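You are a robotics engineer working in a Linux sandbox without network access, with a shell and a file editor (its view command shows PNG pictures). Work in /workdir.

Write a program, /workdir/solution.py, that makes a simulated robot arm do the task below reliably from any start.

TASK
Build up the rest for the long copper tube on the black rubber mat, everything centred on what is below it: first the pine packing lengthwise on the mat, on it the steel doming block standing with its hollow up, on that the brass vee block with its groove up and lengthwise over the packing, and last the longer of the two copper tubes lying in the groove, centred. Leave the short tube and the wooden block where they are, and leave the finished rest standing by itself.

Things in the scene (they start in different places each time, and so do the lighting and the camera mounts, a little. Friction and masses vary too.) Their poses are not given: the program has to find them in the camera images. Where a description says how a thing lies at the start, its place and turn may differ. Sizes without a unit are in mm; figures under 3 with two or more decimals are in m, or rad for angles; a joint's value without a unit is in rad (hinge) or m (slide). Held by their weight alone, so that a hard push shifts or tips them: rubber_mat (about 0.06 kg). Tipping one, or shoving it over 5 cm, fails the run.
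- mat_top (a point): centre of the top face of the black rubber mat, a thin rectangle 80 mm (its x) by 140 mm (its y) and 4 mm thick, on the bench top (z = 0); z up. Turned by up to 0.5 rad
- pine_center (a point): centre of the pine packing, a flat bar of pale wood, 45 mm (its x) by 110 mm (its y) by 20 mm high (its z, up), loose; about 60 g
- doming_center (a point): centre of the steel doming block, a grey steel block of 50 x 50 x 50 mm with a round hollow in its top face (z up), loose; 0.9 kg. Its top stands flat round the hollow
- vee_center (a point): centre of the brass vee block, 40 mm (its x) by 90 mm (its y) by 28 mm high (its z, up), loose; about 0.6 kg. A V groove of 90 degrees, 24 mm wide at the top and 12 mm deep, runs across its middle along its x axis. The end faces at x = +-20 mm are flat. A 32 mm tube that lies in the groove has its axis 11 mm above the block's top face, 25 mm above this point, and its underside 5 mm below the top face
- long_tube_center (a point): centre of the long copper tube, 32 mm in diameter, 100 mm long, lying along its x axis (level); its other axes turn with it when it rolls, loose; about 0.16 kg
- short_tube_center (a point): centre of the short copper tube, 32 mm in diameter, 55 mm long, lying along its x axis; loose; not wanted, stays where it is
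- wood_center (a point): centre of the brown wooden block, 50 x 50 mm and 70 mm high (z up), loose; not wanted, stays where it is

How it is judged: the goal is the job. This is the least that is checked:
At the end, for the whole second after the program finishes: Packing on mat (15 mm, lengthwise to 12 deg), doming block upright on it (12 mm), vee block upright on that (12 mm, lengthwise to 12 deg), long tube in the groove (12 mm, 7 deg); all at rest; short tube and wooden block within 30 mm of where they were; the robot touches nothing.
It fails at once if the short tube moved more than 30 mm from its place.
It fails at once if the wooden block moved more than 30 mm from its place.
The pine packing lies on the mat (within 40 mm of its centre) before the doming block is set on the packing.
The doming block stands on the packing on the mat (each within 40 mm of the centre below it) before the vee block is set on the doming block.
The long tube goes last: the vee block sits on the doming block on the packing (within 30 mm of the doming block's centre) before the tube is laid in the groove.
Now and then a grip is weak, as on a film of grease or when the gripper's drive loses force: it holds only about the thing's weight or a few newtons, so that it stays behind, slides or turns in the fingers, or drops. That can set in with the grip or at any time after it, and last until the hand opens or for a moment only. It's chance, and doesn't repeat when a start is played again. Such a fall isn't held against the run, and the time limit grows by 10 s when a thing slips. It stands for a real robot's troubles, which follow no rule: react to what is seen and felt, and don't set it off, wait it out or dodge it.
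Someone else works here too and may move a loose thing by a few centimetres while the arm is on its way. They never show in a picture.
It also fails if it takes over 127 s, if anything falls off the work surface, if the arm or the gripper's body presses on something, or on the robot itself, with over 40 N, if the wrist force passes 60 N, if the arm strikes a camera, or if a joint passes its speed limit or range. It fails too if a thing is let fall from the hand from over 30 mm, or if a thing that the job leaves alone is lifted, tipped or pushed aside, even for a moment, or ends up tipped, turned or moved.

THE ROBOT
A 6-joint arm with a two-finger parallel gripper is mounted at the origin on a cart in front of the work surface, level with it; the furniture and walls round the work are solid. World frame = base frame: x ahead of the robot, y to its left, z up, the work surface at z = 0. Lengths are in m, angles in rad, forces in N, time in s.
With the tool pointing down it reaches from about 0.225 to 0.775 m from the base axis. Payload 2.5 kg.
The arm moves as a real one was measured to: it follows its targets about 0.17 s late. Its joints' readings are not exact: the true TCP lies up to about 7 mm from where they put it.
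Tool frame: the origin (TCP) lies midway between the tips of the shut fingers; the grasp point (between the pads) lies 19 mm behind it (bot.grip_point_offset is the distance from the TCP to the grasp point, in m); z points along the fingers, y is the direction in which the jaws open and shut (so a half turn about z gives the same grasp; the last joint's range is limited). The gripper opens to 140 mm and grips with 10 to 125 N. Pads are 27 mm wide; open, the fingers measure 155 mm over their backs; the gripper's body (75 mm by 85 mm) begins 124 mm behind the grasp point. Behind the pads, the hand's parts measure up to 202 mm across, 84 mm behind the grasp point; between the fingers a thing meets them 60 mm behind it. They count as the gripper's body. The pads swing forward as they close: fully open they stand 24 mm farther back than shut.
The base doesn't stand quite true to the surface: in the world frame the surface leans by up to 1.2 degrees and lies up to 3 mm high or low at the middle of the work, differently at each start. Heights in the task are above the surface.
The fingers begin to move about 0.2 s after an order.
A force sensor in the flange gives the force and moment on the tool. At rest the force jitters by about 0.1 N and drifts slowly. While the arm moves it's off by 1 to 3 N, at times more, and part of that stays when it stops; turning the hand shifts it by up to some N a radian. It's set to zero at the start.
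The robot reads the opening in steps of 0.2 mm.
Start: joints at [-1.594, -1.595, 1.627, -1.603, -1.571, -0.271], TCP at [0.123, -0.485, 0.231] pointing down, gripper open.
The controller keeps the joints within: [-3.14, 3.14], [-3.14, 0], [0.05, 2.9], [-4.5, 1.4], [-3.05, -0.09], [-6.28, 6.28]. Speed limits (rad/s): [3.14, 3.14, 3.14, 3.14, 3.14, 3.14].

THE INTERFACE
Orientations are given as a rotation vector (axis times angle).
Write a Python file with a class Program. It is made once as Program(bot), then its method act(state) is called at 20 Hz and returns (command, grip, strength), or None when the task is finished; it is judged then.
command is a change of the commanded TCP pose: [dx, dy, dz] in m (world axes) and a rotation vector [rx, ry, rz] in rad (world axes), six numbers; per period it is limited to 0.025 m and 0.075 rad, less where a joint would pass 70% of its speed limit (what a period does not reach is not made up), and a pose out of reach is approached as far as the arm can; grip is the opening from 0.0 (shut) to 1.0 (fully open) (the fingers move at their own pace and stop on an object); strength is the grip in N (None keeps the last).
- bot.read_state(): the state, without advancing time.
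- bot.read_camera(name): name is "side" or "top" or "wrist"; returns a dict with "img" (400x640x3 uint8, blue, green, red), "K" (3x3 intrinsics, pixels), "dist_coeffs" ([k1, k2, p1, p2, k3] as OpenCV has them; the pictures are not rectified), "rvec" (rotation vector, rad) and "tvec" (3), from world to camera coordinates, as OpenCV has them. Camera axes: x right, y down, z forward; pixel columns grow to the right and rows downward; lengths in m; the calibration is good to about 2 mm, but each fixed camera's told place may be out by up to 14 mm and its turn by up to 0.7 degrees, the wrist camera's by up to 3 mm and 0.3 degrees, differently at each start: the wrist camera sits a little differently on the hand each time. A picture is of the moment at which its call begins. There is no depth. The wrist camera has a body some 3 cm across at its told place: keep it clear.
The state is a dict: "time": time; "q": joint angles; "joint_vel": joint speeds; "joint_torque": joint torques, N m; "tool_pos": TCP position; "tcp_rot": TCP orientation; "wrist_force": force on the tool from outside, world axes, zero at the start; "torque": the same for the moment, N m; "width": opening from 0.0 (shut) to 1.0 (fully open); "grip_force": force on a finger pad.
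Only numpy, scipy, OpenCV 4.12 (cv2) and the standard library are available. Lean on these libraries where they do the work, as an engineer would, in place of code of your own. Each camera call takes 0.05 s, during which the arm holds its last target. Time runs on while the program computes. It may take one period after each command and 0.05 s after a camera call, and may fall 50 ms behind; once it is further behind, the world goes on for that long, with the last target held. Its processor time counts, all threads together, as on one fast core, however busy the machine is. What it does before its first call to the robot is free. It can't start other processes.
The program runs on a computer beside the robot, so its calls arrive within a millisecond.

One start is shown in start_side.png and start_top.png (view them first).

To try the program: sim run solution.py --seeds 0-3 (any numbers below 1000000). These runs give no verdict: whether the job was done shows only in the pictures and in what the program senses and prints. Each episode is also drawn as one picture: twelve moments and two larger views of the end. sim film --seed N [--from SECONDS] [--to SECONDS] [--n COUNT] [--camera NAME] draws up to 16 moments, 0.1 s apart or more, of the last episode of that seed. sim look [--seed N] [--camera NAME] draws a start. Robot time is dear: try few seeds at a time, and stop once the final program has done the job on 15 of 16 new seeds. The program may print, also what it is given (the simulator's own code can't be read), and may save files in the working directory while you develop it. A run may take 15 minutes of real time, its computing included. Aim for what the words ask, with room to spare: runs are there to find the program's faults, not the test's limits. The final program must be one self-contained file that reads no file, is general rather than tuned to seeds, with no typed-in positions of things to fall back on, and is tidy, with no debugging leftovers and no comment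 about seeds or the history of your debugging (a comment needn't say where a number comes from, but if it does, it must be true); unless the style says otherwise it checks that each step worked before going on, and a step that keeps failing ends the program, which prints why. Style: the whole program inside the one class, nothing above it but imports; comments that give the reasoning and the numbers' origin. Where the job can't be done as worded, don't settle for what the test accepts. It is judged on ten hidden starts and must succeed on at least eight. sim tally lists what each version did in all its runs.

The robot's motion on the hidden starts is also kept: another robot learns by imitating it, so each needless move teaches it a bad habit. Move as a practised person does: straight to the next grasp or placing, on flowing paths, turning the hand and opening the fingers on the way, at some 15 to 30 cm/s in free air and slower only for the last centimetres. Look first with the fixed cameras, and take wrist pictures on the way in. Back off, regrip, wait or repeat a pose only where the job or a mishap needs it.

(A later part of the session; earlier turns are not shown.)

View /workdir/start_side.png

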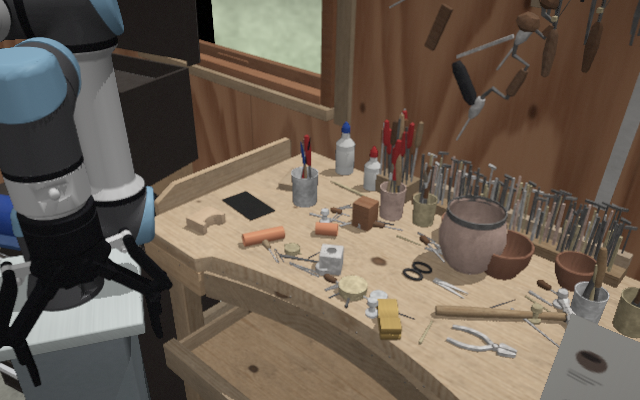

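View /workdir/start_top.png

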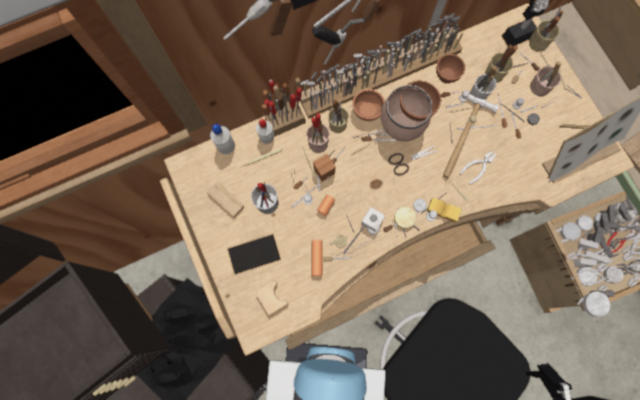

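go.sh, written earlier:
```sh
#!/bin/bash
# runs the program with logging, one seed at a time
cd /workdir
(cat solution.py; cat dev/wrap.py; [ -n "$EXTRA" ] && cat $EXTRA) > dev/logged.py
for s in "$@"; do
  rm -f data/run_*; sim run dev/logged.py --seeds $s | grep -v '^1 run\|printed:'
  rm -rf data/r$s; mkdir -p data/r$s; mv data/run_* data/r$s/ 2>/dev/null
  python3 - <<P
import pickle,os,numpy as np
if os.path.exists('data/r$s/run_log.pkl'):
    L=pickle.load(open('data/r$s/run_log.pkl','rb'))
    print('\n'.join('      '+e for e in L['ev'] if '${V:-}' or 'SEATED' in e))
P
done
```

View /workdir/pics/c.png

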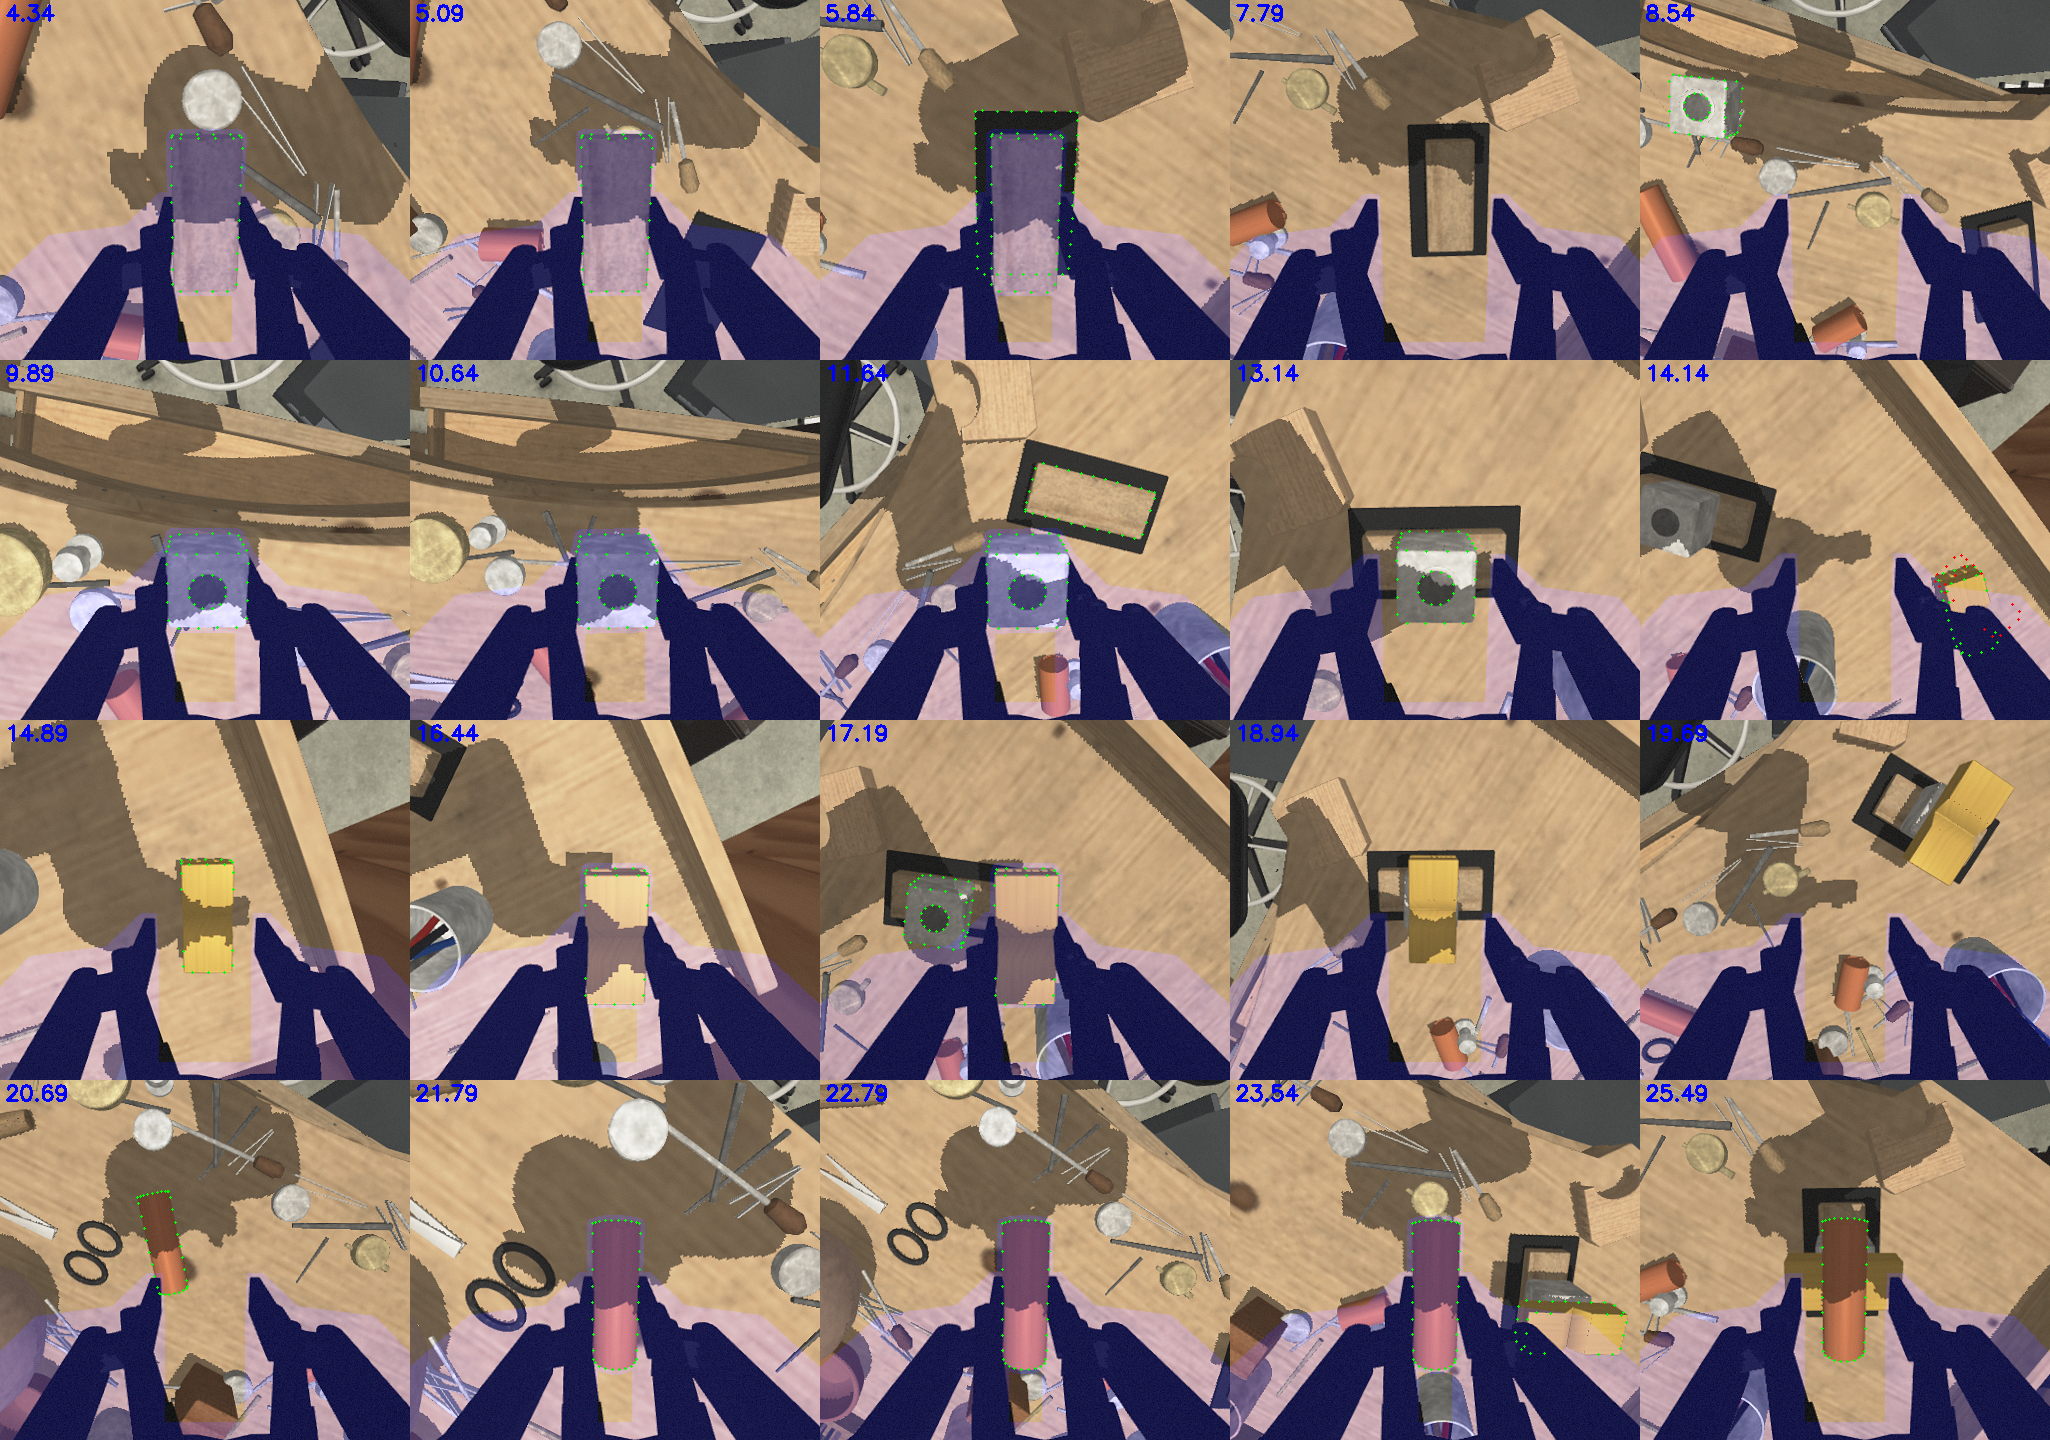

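```bash
cd /workdir; cat > dev/ed.py <<'E'
def rep(a,b,f='/workdir/solution.py'):
    s=open(f).read()
    assert s.count(a)==1,(s.count(a),a)
    open(f,'w').write(s.replace(a,b))
E
python3 - <<'E'
import sys; sys.path.insert(0,'dev')
from ed import rep
rep("""        return self.things[support].pose + [0, 0, *self.SEAT[name]]
""","""        \"\"\"Where a thing belongs. The doming block is square, so "lengthwise" comes from the packing.\"\"\"
        pose = self.things[support].pose + [0, 0, *self.SEAT[name]]
        if support == "doming block":
            pose[3] = self.things["packing"].pose[3]
        return pose
""")
rep('''{"packing": (0.005, 30), "doming block": (0.010, 60),
             "vee block": (0.008, 50), "long tube": (0.006, 35)}''','''{"packing": (0.004, 15), "doming block": (0.010, 40),
             "vee block": (0.007, 30), "long tube": (0.006, 18)}''')
rep("0.012 + 3.5 * max(above - 0.003, 0)","0.009 + 3.5 * max(above - 0.0045, 0)")
rep("(3 if self.climb > -0.03 else 6)","(2.5 if self.climb > -0.015 else 6)")
E
dev/go.sh 1 2 3 4 5 6
```

```text
seed 1: ran (31.43 s, 0.63 s of it while the program computed)
  peaks (forces smoothed over 0.04 s; joint_speed as a share of its limit): {'wrist_N': 21.43, 'joint_speed': 0.49}
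    The rest is built.
seed 1 drawn, picture: /workdir/pics/film_25_1.png
      8.88   SEATED packing [0.3, -0.0, -3.0, 4.1]
      14.48   SEATED doming block [-0.0, -0.2, 3.1, -13.4]
      22.03   SEATED vee block [0.0, -0.2, 1.3, -0.7]
      29.83   SEATED long tube [0.9, 0.2, -2.0, -1.7]
seed 2: stopped at 4.03 s: the force at the wrist passed 60 N (4.03 s, 0.51 s of it while the program computed)
  peaks (forces smoothed over 0.04 s; joint_speed as a share of its limit): {'wrist_N': 63.9, 'joint_speed': 0.22}; upsets: ['pine_packing was moved 19 mm at 3.1 s']
    4.0 s: the fingers met something above the packing.
seed 2 drawn, picture: /workdir/pics/film_26_2.png
seed 3: ran (30.33 s, 0.58 s of it while the program computed)
  peaks (forces smoothed over 0.04 s; joint_speed as a share of its limit): {'wrist_N': 17.1, 'joint_speed': 0.53}; upsets: ['pine_packing was moved 25 mm at 3.6 s']
    The rest is built.
seed 3 drawn, picture: /workdir/pics/film_27_3.png
      10.83   SEATED packing [-1.9, -4.0, -2.5, 12.4]
      16.08   SEATED doming block [-3.5, -4.0, 3.0, 0.7]
      23.03   SEATED vee block [-3.4, -3.5, -3.0, 22.9]
      28.78   SEATED long tube [-2.2, -2.0, -0.3, 5.0]
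seed 4: ran (27.49 s, 0.49 s of it while the program computed)
  peaks (forces smoothed over 0.04 s; joint_speed as a share of its limit): {'wrist_N': 18.92, 'joint_speed': 0.41}
    The rest is built.
seed 4 drawn, picture: /workdir/pics/film_28_4.png
      8.69   SEATED packing [-0.1, 0.3, -3.0, -0.5]
      14.29   SEATED doming block [-0.3, -0.5, 4.6, 5.5]
      19.74   SEATED vee block [-0.2, -0.2, -2.3, 4.2]
      25.94   SEATED long tube [-0.2, -0.2, -1.4, 1.1]
seed 5: ran (32.72 s, 0.57 s of it while the program computed)
  peaks (forces smoothed over 0.04 s; joint_speed as a share of its limit): {'wrist_N': 10.89, 'joint_speed': 0.52}
    The rest is built.
seed 5 drawn, picture: /workdir/pics/film_29_5.png
      9.07   SEATED packing [-0.3, 0.1, -1.7, 13.0]
      15.57   SEATED doming block [-0.7, -3.9, -2.4, -4.6]
      23.98   SEATED vee block [-1.1, -3.8, -3.3, 24.9]
      31.23   SEATED long tube [0.1, -0.6, -2.7, -9.3]
seed 6: ran (29.22 s, 0.52 s of it while the program computed)
  peaks (forces smoothed over 0.04 s; joint_speed as a share of its limit): {'wrist_N': 21.19, 'joint_speed': 0.48}
    The rest is built.
seed 6 drawn, picture: /workdir/pics/film_30_6.png
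      7.82   SEATED packing [-0.2, 0.7, 0.2, 7.7]
      14.97   SEATED doming block [-0.6, -0.0, -1.9, -5.7]
      22.02   SEATED vee block [-0.3, -0.0, 0.6, 6.6]
      27.77   SEATED long tube [0.1, -1.3, -1.2, -1.1]
```

```bash
cd /workdir; python3 - <<'E'
import pickle,numpy as np
from scipy.spatial.transform import Rotation as R
for s in (3,5):
    L=pickle.load(open(f'data/r{s}/run_log.pkl','rb')); print(L['mount']); print('\n'.join(L['ev']))
    print([np.round(R.from_rotvec(x[0]['tcp_rot']).as_matrix()[:2,2],4).tolist() for x in L['steps'][::50]])
E
python3 - <<'E'
s=open('/workdir/dev/wrap.py').read()
a=s.index("    def __init__"); b=s.index("    def fly")
s=s[:a]+'''    def __init__(s,bot):
        super().__init__(bot); s.n=0; s.out=open('/workdir/data/run_log.pkl','wb',buffering=0); s.pend=[]
    def put(s,k,x): s.out.write(_pk.dumps((k,x)))
    def ev(s,*a):
        s.put('ev',f"{s.state['time']:.2f} "+' '.join(str(np.round(x*1e3,1).tolist()) if isinstance(x,np.ndarray) else str(x) for x in a))
    def act(s,st):
        try: r=super().act(st)
        finally:
            for v in s.pend: _pk.dump(v,open(f'/workdir/data/run_pic{v.n:04d}.pkl','wb'))
            s.pend=[]
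        s.put('steps',(st,s.target.copy(),s.opening,None if s.in_hand is None else s.in_hand.copy()))
        return r
    def picture(s,c):
        v=super().picture(c); v.time=s.state['time']; v.n=s.n; s.n+=1; s.pend.append(v); return v
    def fit(s,v,n,g,sp,*a):
        r=super().fit(v,n,g,sp,*a); s.put('fits',(v.n,v.time,n,np.array(g),r)); return r
'''+s[b:]
open('/workdir/dev/wrap.py','w').write(s)
open('/workdir/dev/lg.py','w').write('''import pickle,glob
def load(s,pics=True):
    L=dict(ev=[],steps=[],fits=[]); f=open(f'/workdir/data/r{s}/run_log.pkl','rb')
    while True:
        try: k,x=pickle.load(f)
        except EOFError: break
        L.setdefault(k,[]).append(x)
    return L,[pickle.load(open(f,'rb')) for f in sorted(glob.glob(f'/workdir/data/r{s}/run_pic*'))] if pics else None
''')
s=open('/workdir/dev/show.py').read(); a=s.index('def load'); b=s.index("if __name__=='__main__'")
open('/workdir/dev/show.py','w').write(s[:a]+"sys.path.insert(0,'/workdir/dev')\nfrom lg import load\n"+s[b:])
s=open('/workdir/dev/go.sh').read().replace("import pickle,os,numpy as np","import sys,os; sys.path.insert(0,'dev'); from lg import load").replace("L=pickle.load(open('data/r$s/run_log.pkl','rb'))","L=load($s,False)[0]")
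open('/workdir/dev/go.sh','w').write(s)
E
V=1 dev/go.sh 2; python3 dev/show.py 2 2.3 4.5 fp
```

View /workdir/pics/c.png

```text
[-0.0004851  -0.00112095 -0.00166421]
0.00 fly None [122.7, -484.7, 231.2, -1323.0] [569.1, 335.4, 6.0, -3796.1] bow [-0.0, 0.0] h 0.115 len 0.93 cost 1.16
4.98   end touch False hand-goal [-2.1, -4.0, 10.8] goal [565.3, 372.1, 7.1, -3751.4] inhand 
5.33 fly packing [565.3, 372.1, 7.1, -3751.4] [467.6, 177.7, 10.0, -4581.5] bow [0.0, -0.0] h 0.250 len 0.23 cost 0.89
10.08   end touch True hand-goal [-2.0, -3.9, -2.0] goal [475.9, 163.7, 10.7, -4628.4] inhand [-0.4, 0.1, 3.2, 3.8, 13.9]
10.83   SEATED packing [-1.9, -4.0, -2.5, 12.4]
10.83 fly None [475.9, 163.7, 67.9, -4628.4] [457.4, -27.6, 15.0, -4712.4] bow [0.0, -0.0] h 0.115 len 0.19 cost 0.52
12.38   end touch False hand-goal [-2.0, -3.7, 10.1] goal [456.0, -29.8, 9.8, -4773.9] inhand 
12.73 fly doming block [456.0, -29.8, 9.8, -4773.9] [473.9, 159.3, 36.4, -4612.2] bow [-0.0, 0.0] h 0.100 len 0.19 cost 0.43
15.13   end touch True hand-goal [-2.6, -3.8, 2.5] goal [474.2, 154.8, 35.0, -4600.0] inhand [4.6, -0.1, 11.4, -12.5, -0.5]
16.08   SEATED doming block [-3.5, -4.0, 3.0, 0.7]
16.08 fly None [474.2, 154.8, 123.8, -4600.0] [671.1, 45.4, 7.0, -3010.7] bow [-29.1, -52.5] h 0.115 len 0.45 cost 0.69
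18.53   end touch False hand-goal [-2.1, -3.9, 12.7] goal [667.9, 46.7, 9.3, -2978.6] inhand 
18.88 fly vee block [667.9, 46.7, 9.4, -2978.6] [470.2, 155.4, 81.4, -1471.0] bow [-0.0, -0.0] h 0.111 len 0.42 cost 0.77
22.43   end touch True hand-goal [-2.4, -3.8, -2.1] goal [470.3, 153.1, 83.4, -1471.3] inhand [-2.8, 0.5, 6.6, 0.3, 35.4]
23.03   SEATED vee block [-3.4, -3.5, -3.0, 22.9]
23.03 fly None [470.3, 153.1, 122.0, -1471.3] [563.6, -80.1, 10.0, -2487.1] bow [0.0, 0.0] h 0.121 len 0.28 cost 0.53
24.98   end touch False hand-goal [-1.9, -3.8, 12.2] goal [561.2, -78.9, 7.5, -2435.2] inhand 
25.33 fly long tube [561.2, -78.9, 7.6, -2435.2] [467.0, 152.5, 106.1, -3018.9] bow [-55.6, -22.6] h 0.136 len 0.28 cost 0.60
28.13   end touch True hand-goal [-1.9, -3.6, 1.7] goal [464.4, 151.9, 103.9, -3039.4] inhand [-3.5, 0.1, 7.4, 4.5, -12.9]
28.78   SEATED long tube [-2.2, -2.0, -0.3, 5.0]
[[0.0, -0.0], [-0.0, -0.0], [0.0006, 0.0003], [-0.0001, -0.0], [-0.0003, 0.0001], [-0.0002, -0.0], [-0.0006, 0.0001], [-0.0016, -0.0], [0.0008, -0.0003], [-0.0006, 0.0001]]
[-0.00247873 -0.00025204  0.00115648]
0.00 fly None [122.6, -484.7, 231.2, -1323.0] [609.0, -211.6, 6.0, -1047.2] bow [-0.0, 0.0] h 0.115 len 0.56 cost 0.79
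3.67   end touch False hand-goal [-0.1, -0.0, 10.1] goal [618.3, -209.1, 1.4, -1076.9] inhand 
4.03 fly packing [618.3, -209.1, 1.4, -1076.9] [487.5, 249.4, 10.0, -1832.6] bow [-96.2, -27.4] h 0.091 len 0.53 cost 1.71
8.47   end touch True hand-goal [-0.0, -0.1, -2.4] goal [480.6, 253.6, 15.8, -1762.9] inhand [-0.6, 0.5, 5.0, -19.0, 14.2]
9.07   SEATED packing [-0.3, 0.1, -1.7, 13.0]
9.07 fly None [480.6, 253.6, 53.7, -1762.9] [434.9, -61.9, 15.0, -2225.3] bow [-99.0, 14.3] h 0.115 len 0.39 cost 1.42
11.43   end touch False hand-goal [0.0, 0.1, 11.3] goal [440.1, -69.7, 12.6, -2247.9] inhand 
11.78 fly doming block [440.1, -69.7, 12.6, -2247.9] [480.8, 254.2, 44.1, -3339.6] bow [-0.0, 0.0] h 0.100 len 0.33 cost 0.53
14.88   end touch True hand-goal [-0.9, -3.5, -1.2] goal [481.7, 251.6, 44.9, -3355.3] inhand [0.0, 0.2, 12.7, 10.9, 18.1]
15.57   SEATED doming block [-0.7, -3.9, -2.4, -4.6]
15.57 fly None [481.7, 251.6, 106.2, -3355.3] [608.2, 338.6, 7.0, -4057.9] bow [-0.0, 0.0] h 0.115 len 0.20 cost 0.49
17.07   end touch False hand-goal [-0.5, -3.5, 11.1] goal [608.1, 337.1, 15.5, -4052.4] inhand 
17.43 fly vee block [608.1, 337.1, 15.5, -4052.4] [480.9, 247.4, 87.2, -1773.6] bow [0.0, -0.0] h 0.250 len 0.64 cost 2.01
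23.23   end touch True hand-goal [-0.7, -3.4, -2.8] goal [481.5, 250.9, 91.7, -1760.7] inhand [2.5, 0.5, 6.7, -12.9, -11.4]
23.98   SEATED vee block [-1.1, -3.8, -3.3, 24.9]
23.98 fly None [481.5, 250.9, 152.5, -1760.7] [634.6, -25.5, 10.0, -1439.9] bow [0.0, 0.0] h 0.250 len 0.32 cost 0.87
26.93   end touch False hand-goal [-0.3, -3.4, 11.5] goal [639.7, -29.9, 11.2, -1377.9] inhand 
27.27 fly long tube [639.7, -29.9, 11.3, -1377.9] [480.4, 244.6, 114.1, -177.9] bow [-86.5, -50.2] h 0.144 len 0.39 cost 0.80
30.57   end touch True hand-goal [-0.4, -3.3, 0.6] goal [482.9, 242.9, 114.0, -160.9] inhand [-3.6, 0.2, 6.7, -7.7, -20.1]
31.23   SEATED long tube [0.1, -0.6, -2.7, -9.3]
[[0.0, -0.0], [-0.0005, 0.0003], [-0.0, 0.0001], [0.0007, 0.0001], [-0.001, 0.0002], [-0.0009, -0.0002], [-0.0013, -0.0004], [-0.0011, -0.0002], [-0.0004, -0.0001], [0.0005, -0.0002], [-0.0005, -0.0001]]
seed 2: stopped at 4.06 s: the force at the wrist passed 60 N (4.06 s, 0.57 s of it while the program computed)
  peaks (forces smoothed over 0.04 s; joint_speed as a share of its limit): {'wrist_N': 63.1, 'joint_speed': 0.22}; upsets: ['pine_packing was moved 19 mm at 3.2 s']
    4.0 s: the fingers met something above the packing.
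seed 2 drawn, picture: /workdir/pics/film_31_2.png
      0.00 fly None [122.6, -484.7, 231.2, -1323.0] [645.4, 9.4, 6.0, -1178.1] bow [-0.0, 0.0] h 0.115 len 0.72 cost 2.02
      4.02   end touch True hand-goal [-1.3, 0.2, 38.3] goal [657.0, 1.9, -1.5, -1185.2] inhand 
3.07 packing [ 0.52  -0.11   0.143 -1.213] [ 636.8    0.8   42.1 1969.7] sight 0.51 match 0.00
3.07 packing [ 0.52  -0.11   0.143 -1.213] [ 637.7    3.3    4.  1985.9] sight 0.58 match 0.40
3.32 packing [ 0.569 -0.064  0.133 -1.199] [ 648.4   11.5   18.5 1890.1] sight 0.56 match 0.20
3.32 packing [ 0.569 -0.064  0.133 -1.199] [ 659.9   -8.2    2.9 1871.3] sight 0.67 match 0.67
3.57 packing [ 0.615 -0.02   0.117 -1.186] [ 652.2   -0.4    6.2 1935.8] sight 0.80 match 0.70
3.57 packing [ 0.615 -0.02   0.117 -1.186] [ 657.     1.9    3.9 1956.4] sight 0.80 match 0.90
3.82 packing [ 0.645  0.002  0.075 -1.181] [ 655.8    0.5    8.1 1947. ] sight 1.00 match 0.67
3.82 packing [ 0.645  0.002  0.075 -1.181] [ 655.8   -2.5   21.5 1940.8] sight 1.00 match 0.42
```

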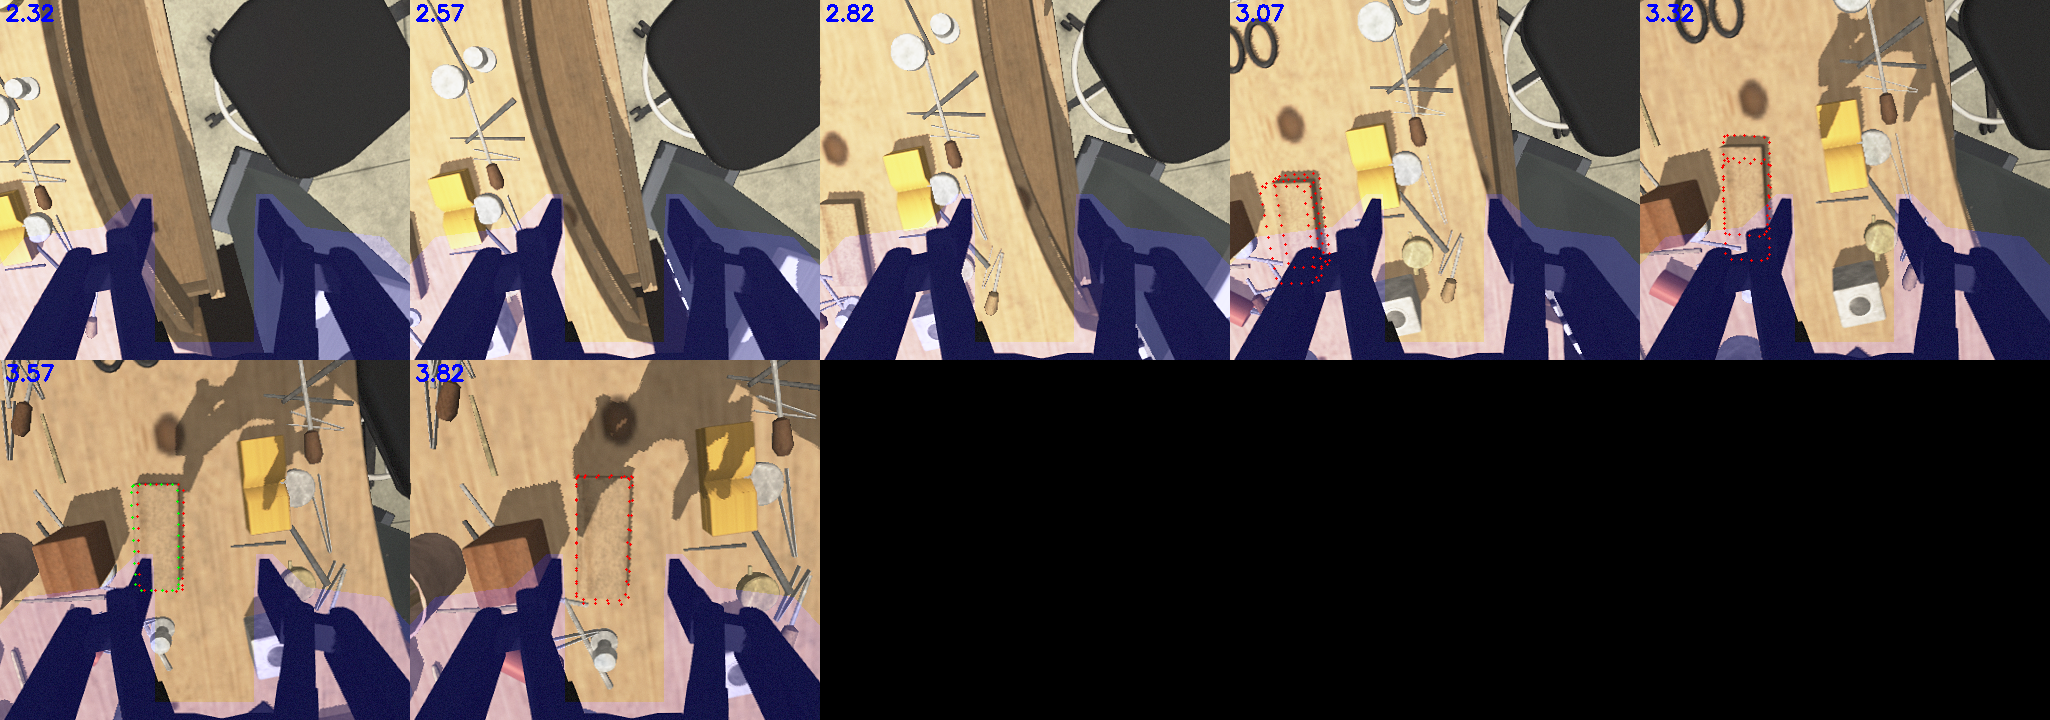

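```bash
cd /workdir; python3 dev/show.py 2 3.7 4.2 s; sim film --seed 2 --from 3.7 --to 4.06 --n 4 --camera side;  sim film --seed 2 --from 3.7 --to 4.06 --n 4 --camera wrist
cat > dev/tmap.py <<'E'
import sys; sys.argv=sys.argv+['']*5
exec(open('dev/show.py').read().split("if __name__=='__main__':\n    s=")[0])
def surveyed(s):
    d=pickle.load(open(f'data/s{s}.pkl','rb')); p=Program(Bot()); p.bot.st=p.state=d['state']; p.bot.c=d; p.target=p.hand_pose(p.state); p.survey(); return p
def px(p,xy): return np.int32((np.asarray(xy)[...,:2]-p.map_origin)/p.map_step*2.5)
if __name__=='__main__':
  ims=[]
  for s in eval(sys.argv[1]):
    p=surveyed(s); v=p.picture('top'); L=p.plan_view(v,[.55,0,.03],(.45,.6),.004)[0][...,0]
    im=np.dstack([np.clip(180+L*150,0,255)]*3).astype(np.uint8); im[p.room==0,2]=255; im=cv2.resize(im,None,fx=2.5,fy=2.5); o=''
    for sup,n in zip(p.STACK,p.STACK[1:]):
        t=time.time(); r=p.plan_pick(n,sup); t=time.time()-t; c=p.plan_place(n,sup,r.end)
        for q,col in ((r,(255,0,0)),(c,(0,160,0))):
            P=p.along(q,np.linspace(0,1,20)); cv2.polylines(im,[px(p,P)],False,col,3 if q.height>.2 else 1); e=q.end
            cv2.line(im,px(p,e).tolist(),px(p,p.to_world(e,[.083,0,0])).tolist(),(0,200,255),1); cv2.line(im,px(p,p.to_world(e,[0,.08,0])).tolist(),px(p,p.to_world(e,[0,-.08,0])).tolist(),col,2)
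            o+=f' | h{q.height:.2f} b{np.linalg.norm(q.bow):.2f} dy{q.end[3]-q.start[3]:+.1f} z{q.cost-q.length-2*q.height:.2f}'
        p.forget(n,np.r_[p.seat(n,sup)]); p.target=c.end+[0,0,.05,0]
    print(s,o,f'{t*1e3:.0f}ms'); im=im.transpose(1,0,2)[::-1,::-1][30:480,20:680].copy(); cv2.putText(im,str(s),(5,25),0,1,(0,255,0),2); ims.append(im)
  cv2.imwrite('pics/c.png',np.vstack([np.hstack(ims[i:i+3]) for i in range(0,len(ims),3)]))
E
python3 dev/tmap.py "[1,2,3,4,5,6,8,14,15]"; ls -t pics | head -3
```

View /workdir/pics/c.png

```text
3.72 [634.4  -2.4  93.8] [  654.5     3.5    53.7 -1183.7] w 75.1 g 0.0 [-0.4  0.   1.5] [ 0.12 -0.02 -0.  ] 
3.77 [639.9   0.7  84.8] [  657.      1.9    38.7 -1185.2] w 75.1 g 0.0 [-0.5  1.5  0.6] [ 0.13 -0.05 -0.01] 
3.82 [644.9   2.3  75. ] [  657.      1.9    25.9 -1185.2] w 75.1 g 0.0 [0.  1.1 1.1] [ 0.12 -0.07  0.  ] 
3.92 [652.3   2.5  54.2] [  657.      1.9    19.6 -1185.2] w 75.1 g 0.0 [ 0.3  0.4 -0.9] [ 0.02 -0.08  0.  ] 
3.97 [654.4   2.2  45.5] [  657.      1.9    14.4 -1185.2] w 75.1 g 0.0 [0.8 0.1 0.4] [ 0.01 -0.11 -0.  ] 
4.02 [655.7   2.   36.8] [  657.      1.9    37.2 -1185.2] w 75.1 g 14.8 [-10.   -1.2  28.6] [0.61 1.21 0.15] 
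picture: /workdir/pics/part_0_2.png
picture: /workdir/pics/part_1_2.png
1  | h0.12 b0.00 dy-2.1 z-0.00 | h0.09 b0.03 dy-0.9 z0.21 | h0.12 b0.00 dy+0.4 z-0.00 | h0.10 b0.00 dy-0.4 z0.00 | h0.12 b0.00 dy-0.7 z-0.00 | h0.11 b0.03 dy+0.7 z0.01 | h0.12 b0.06 dy+2.7 z1.05 | h0.14 b0.00 dy-1.2 z1.15 4ms
2  | h0.12 b0.00 dy+0.1 z1.07 | h0.09 b0.03 dy-0.8 z0.03 | h0.12 b0.00 dy-0.5 z0.00 | h0.10 b0.00 dy+0.5 z-0.00 | h0.12 b0.00 dy+0.9 z0.01 | h0.11 b0.00 dy-0.9 z0.01 | h0.12 b0.03 dy-0.9 z0.01 | h0.14 b0.00 dy-0.7 z-0.00 2ms
3  | h0.12 b0.00 dy-2.5 z-0.00 | h0.25 b0.00 dy-0.8 z0.15 | h0.12 b0.00 dy-0.1 z0.19 | h0.10 b0.00 dy+0.1 z0.19 | h0.12 b0.10 dy+1.6 z0.16 | h0.11 b0.00 dy+1.6 z0.29 | h0.12 b0.00 dy-1.0 z0.09 | h0.14 b0.06 dy-0.5 z0.03 5ms
4  | h0.12 b0.00 dy-0.9 z-0.00 | h0.09 b0.00 dy+0.3 z0.06 | h0.12 b0.00 dy+0.7 z0.00 | h0.10 b0.06 dy-0.7 z0.02 | h0.12 b0.00 dy-0.1 z0.00 | h0.11 b0.00 dy+0.1 z0.00 | h0.12 b0.00 dy-1.6 z0.00 | h0.14 b0.00 dy+0.0 z-0.00 7ms
5  | h0.12 b0.00 dy+0.3 z-0.00 | h0.09 b0.10 dy-0.8 z1.01 | h0.12 b0.10 dy+1.2 z0.96 | h0.10 b0.00 dy+0.4 z0.00 | h0.12 b0.06 dy+2.5 z0.08 | h0.25 b0.00 dy-0.9 z0.73 | h0.25 b0.00 dy+0.4 z0.23 | h0.14 b0.10 dy+1.2 z0.13 7ms
6  | h0.12 b0.00 dy-1.6 z-0.00 | h0.09 b0.00 dy+1.2 z0.10 | h0.12 b0.03 dy-2.4 z0.02 | h0.10 b0.03 dy+0.8 z0.13 | h0.12 b0.00 dy-0.3 z0.00 | h0.11 b0.03 dy+1.8 z0.04 | h0.12 b0.00 dy+0.9 z0.73 | h0.14 b0.03 dy+0.7 z0.86 6ms
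8  | h0.12 b0.00 dy-0.9 z-0.00 | h0.09 b0.06 dy-2.2 z0.09 | h0.12 b0.00 dy+0.1 z0.00 | h0.10 b0.00 dy-0.1 z0.00 | h0.12 b0.06 dy+0.5 z0.02 | h0.11 b0.06 dy-0.5 z0.02 | h0.12 b0.00 dy+2.4 z0.00 | h0.14 b0.00 dy-0.8 z0.00 1ms
14  | h0.12 b0.10 dy+2.1 z0.09 | h0.09 b0.03 dy+1.2 z0.34 | h0.12 b0.06 dy+1.6 z0.17 | h0.10 b0.00 dy-0.0 z0.00 | h0.12 b0.00 dy+1.0 z0.08 | h0.11 b0.06 dy+0.5 z0.19 | h0.12 b0.03 dy-0.4 z0.07 | h0.14 b0.00 dy-1.2 z0.00 1ms
15  | h0.12 b0.00 dy-0.6 z-0.00 | h0.25 b0.00 dy+0.0 z1.13 | h0.25 b0.00 dy-1.0 z1.23 | h0.10 b0.06 dy-0.5 z0.05 | h0.12 b0.10 dy+1.6 z1.29 | h0.25 b0.00 dy+0.0 z1.43 | h0.25 b0.00 dy-0.9 z0.23 | h0.14 b0.06 dy-0.7 z0.14 8ms
c.png
part_1_2.png
part_0_2.png
```

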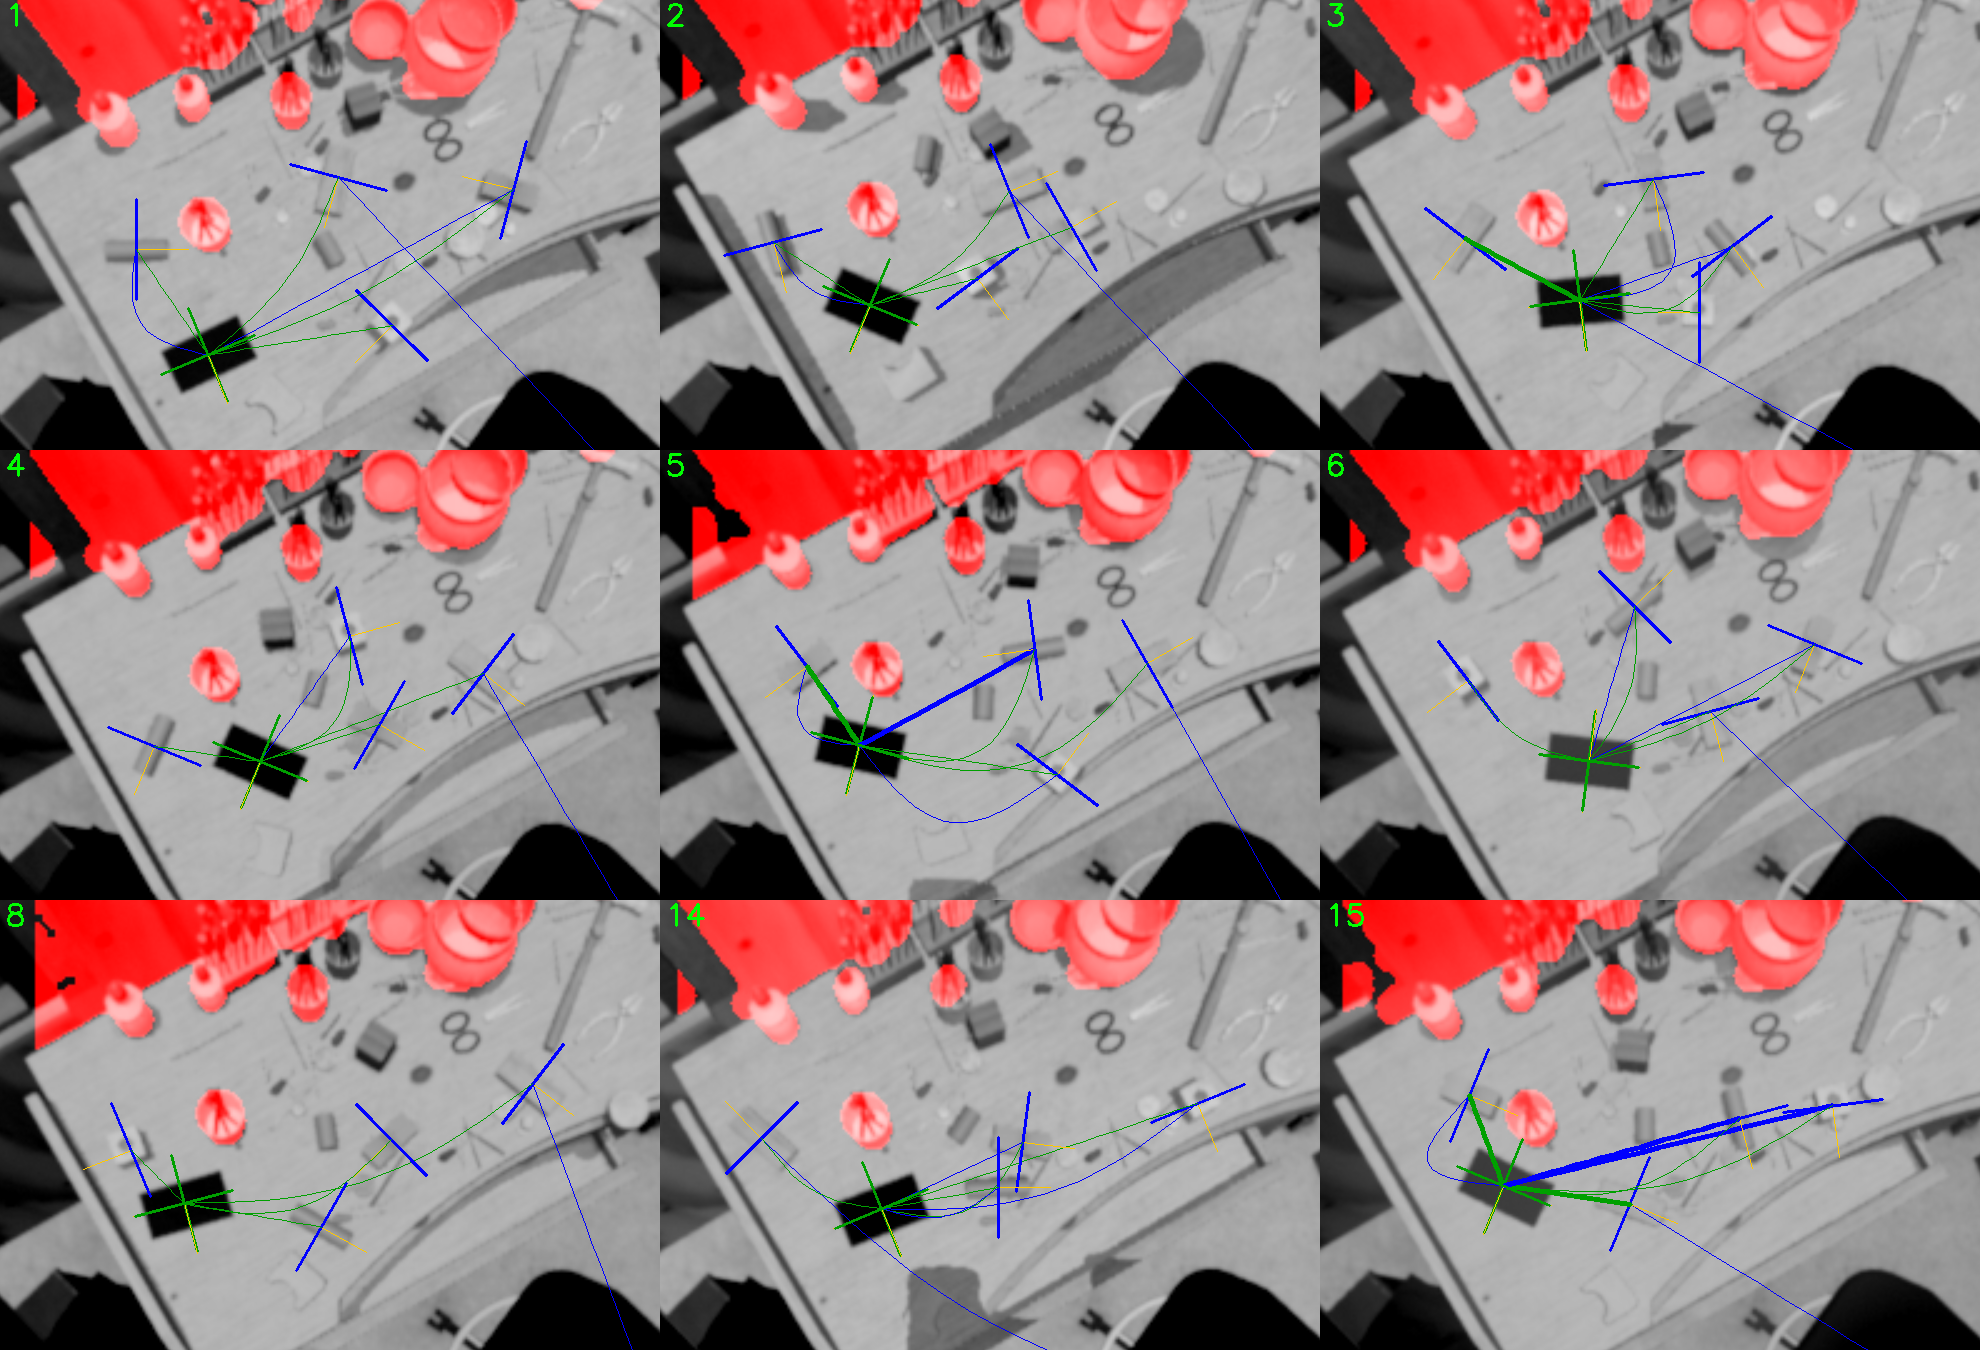

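View /workdir/pics/part_0_2.png

View /workdir/pics/part_1_2.png

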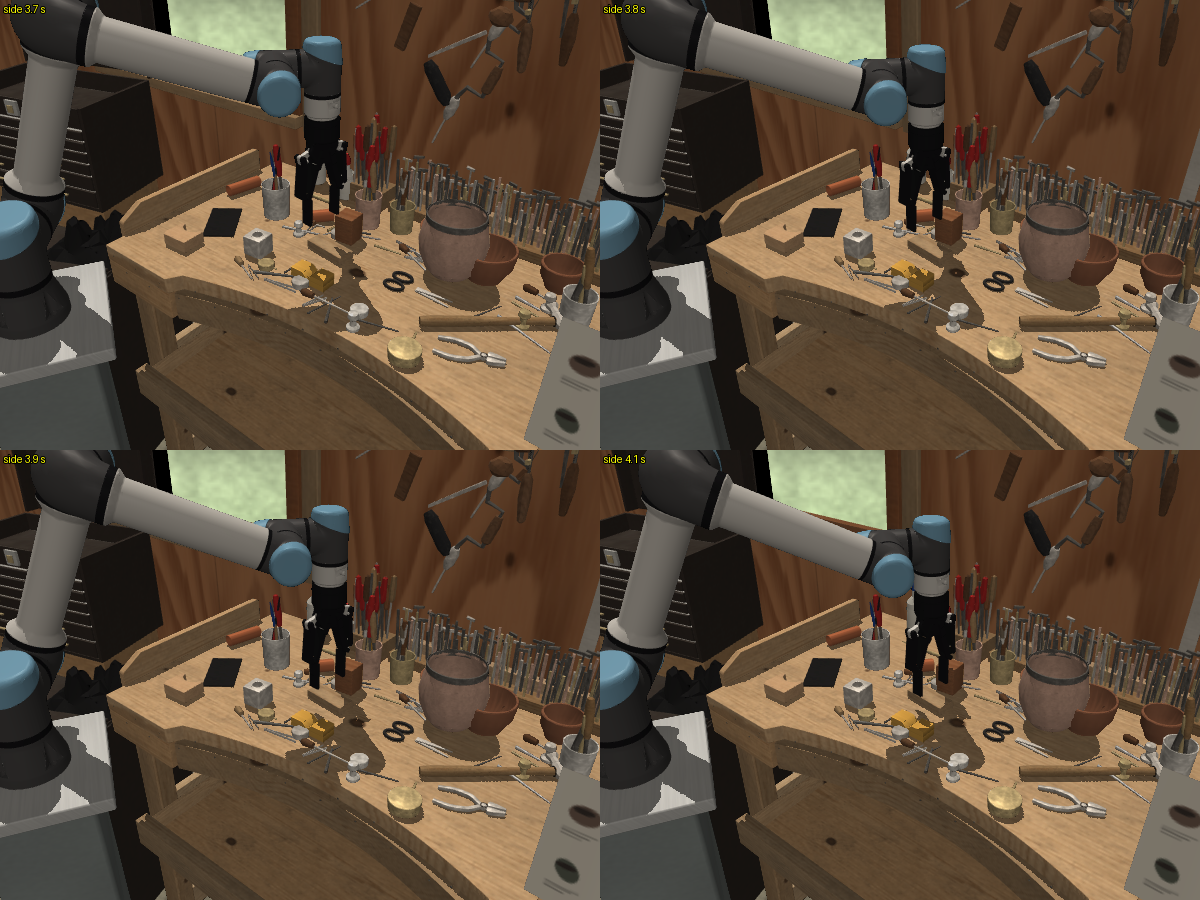

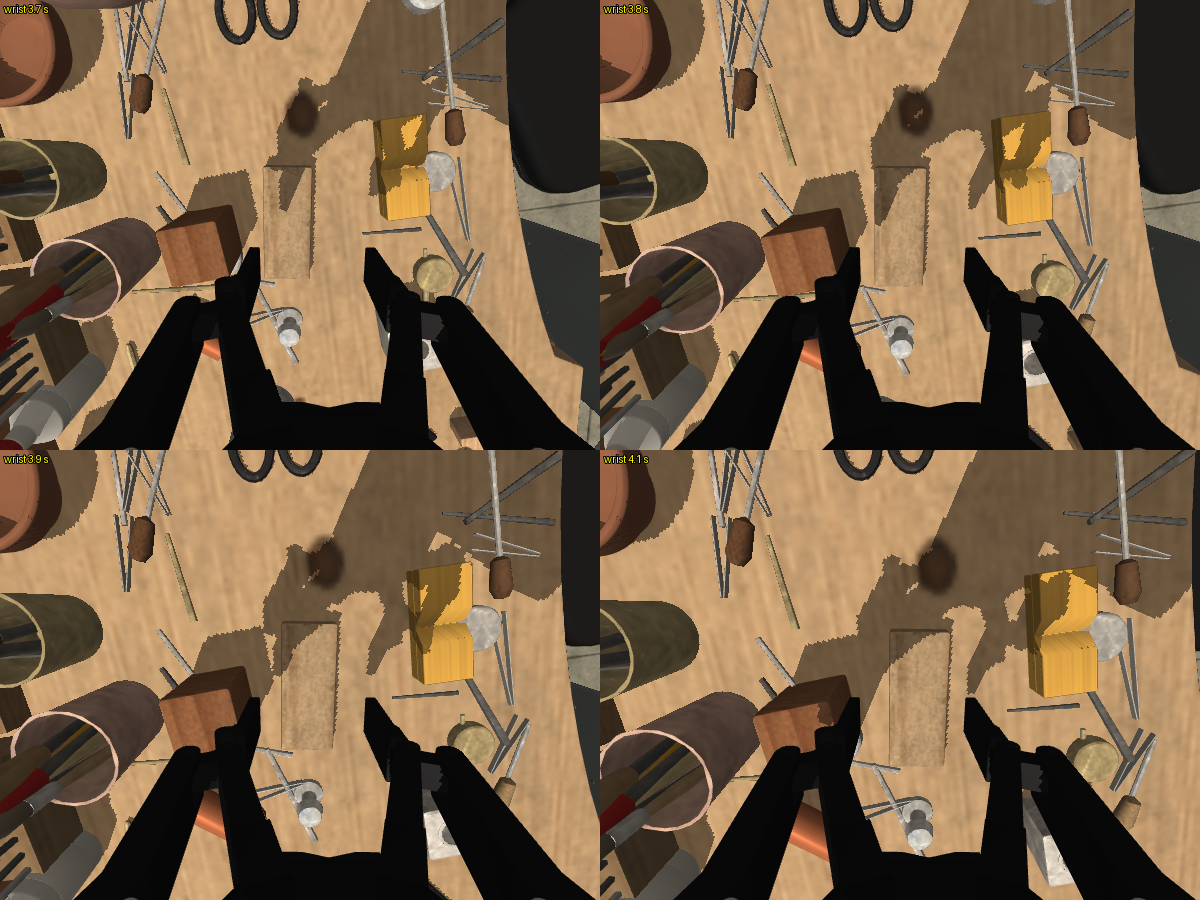

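```bash
cd /workdir; cat > dev/prof.py <<'E'
import sys; sys.argv=sys.argv+['']*5
exec(open('dev/show.py').read().split("if __name__=='__main__':\n    s=")[0])
top,o,log,sl=pickle.load(open('data/fly3.pkl','rb')); p=Program(Bot()); d=pickle.load(open('data/s3.pkl','rb')); p.bot.st=d['state']; p.bot.c=d; p.calibrate_wrist()
ims=[]
for name,idx in (('fingers',0),('mat',-1),('pine',-1),('tube',-1)):
    _,st,c=[l for l in log if l[0]==name][idx]; p.bot.st=st; p.bot.c={'wrist':c}; v=p.picture('wrist')
    Y,Z=np.meshgrid(np.arange(0.12,-.12,-.0005),np.arange(.14,-.01,-.0005))
    P=p.to_world(v.hand,np.dstack([np.full_like(Y,.0125),Y,Z])); im=cv2.remap(v.img,np.float32(p.project(v,P)),None,1)
    im=np.uint8(255*(im/255.)**.6)
    for k in range(0,480,20): im[:,k]=im[:,k]//2+np.uint8([0,100 if k!=240 else 127,0])
    for k in range(0,300,20): im[k]=im[k]//2+np.uint8([0,100,0])
    im=cv2.resize(im,None,fx=2,fy=2); cv2.putText(im,f"w={st['width']*140:.0f}",(5,590),0,1,(0,0,255),2); ims.append(im)
cv2.imwrite('pics/c.png',np.vstack([np.hstack(ims[:2]),np.hstack(ims[2:])]))
E
python3 dev/prof.py
```

View /workdir/pics/c.png

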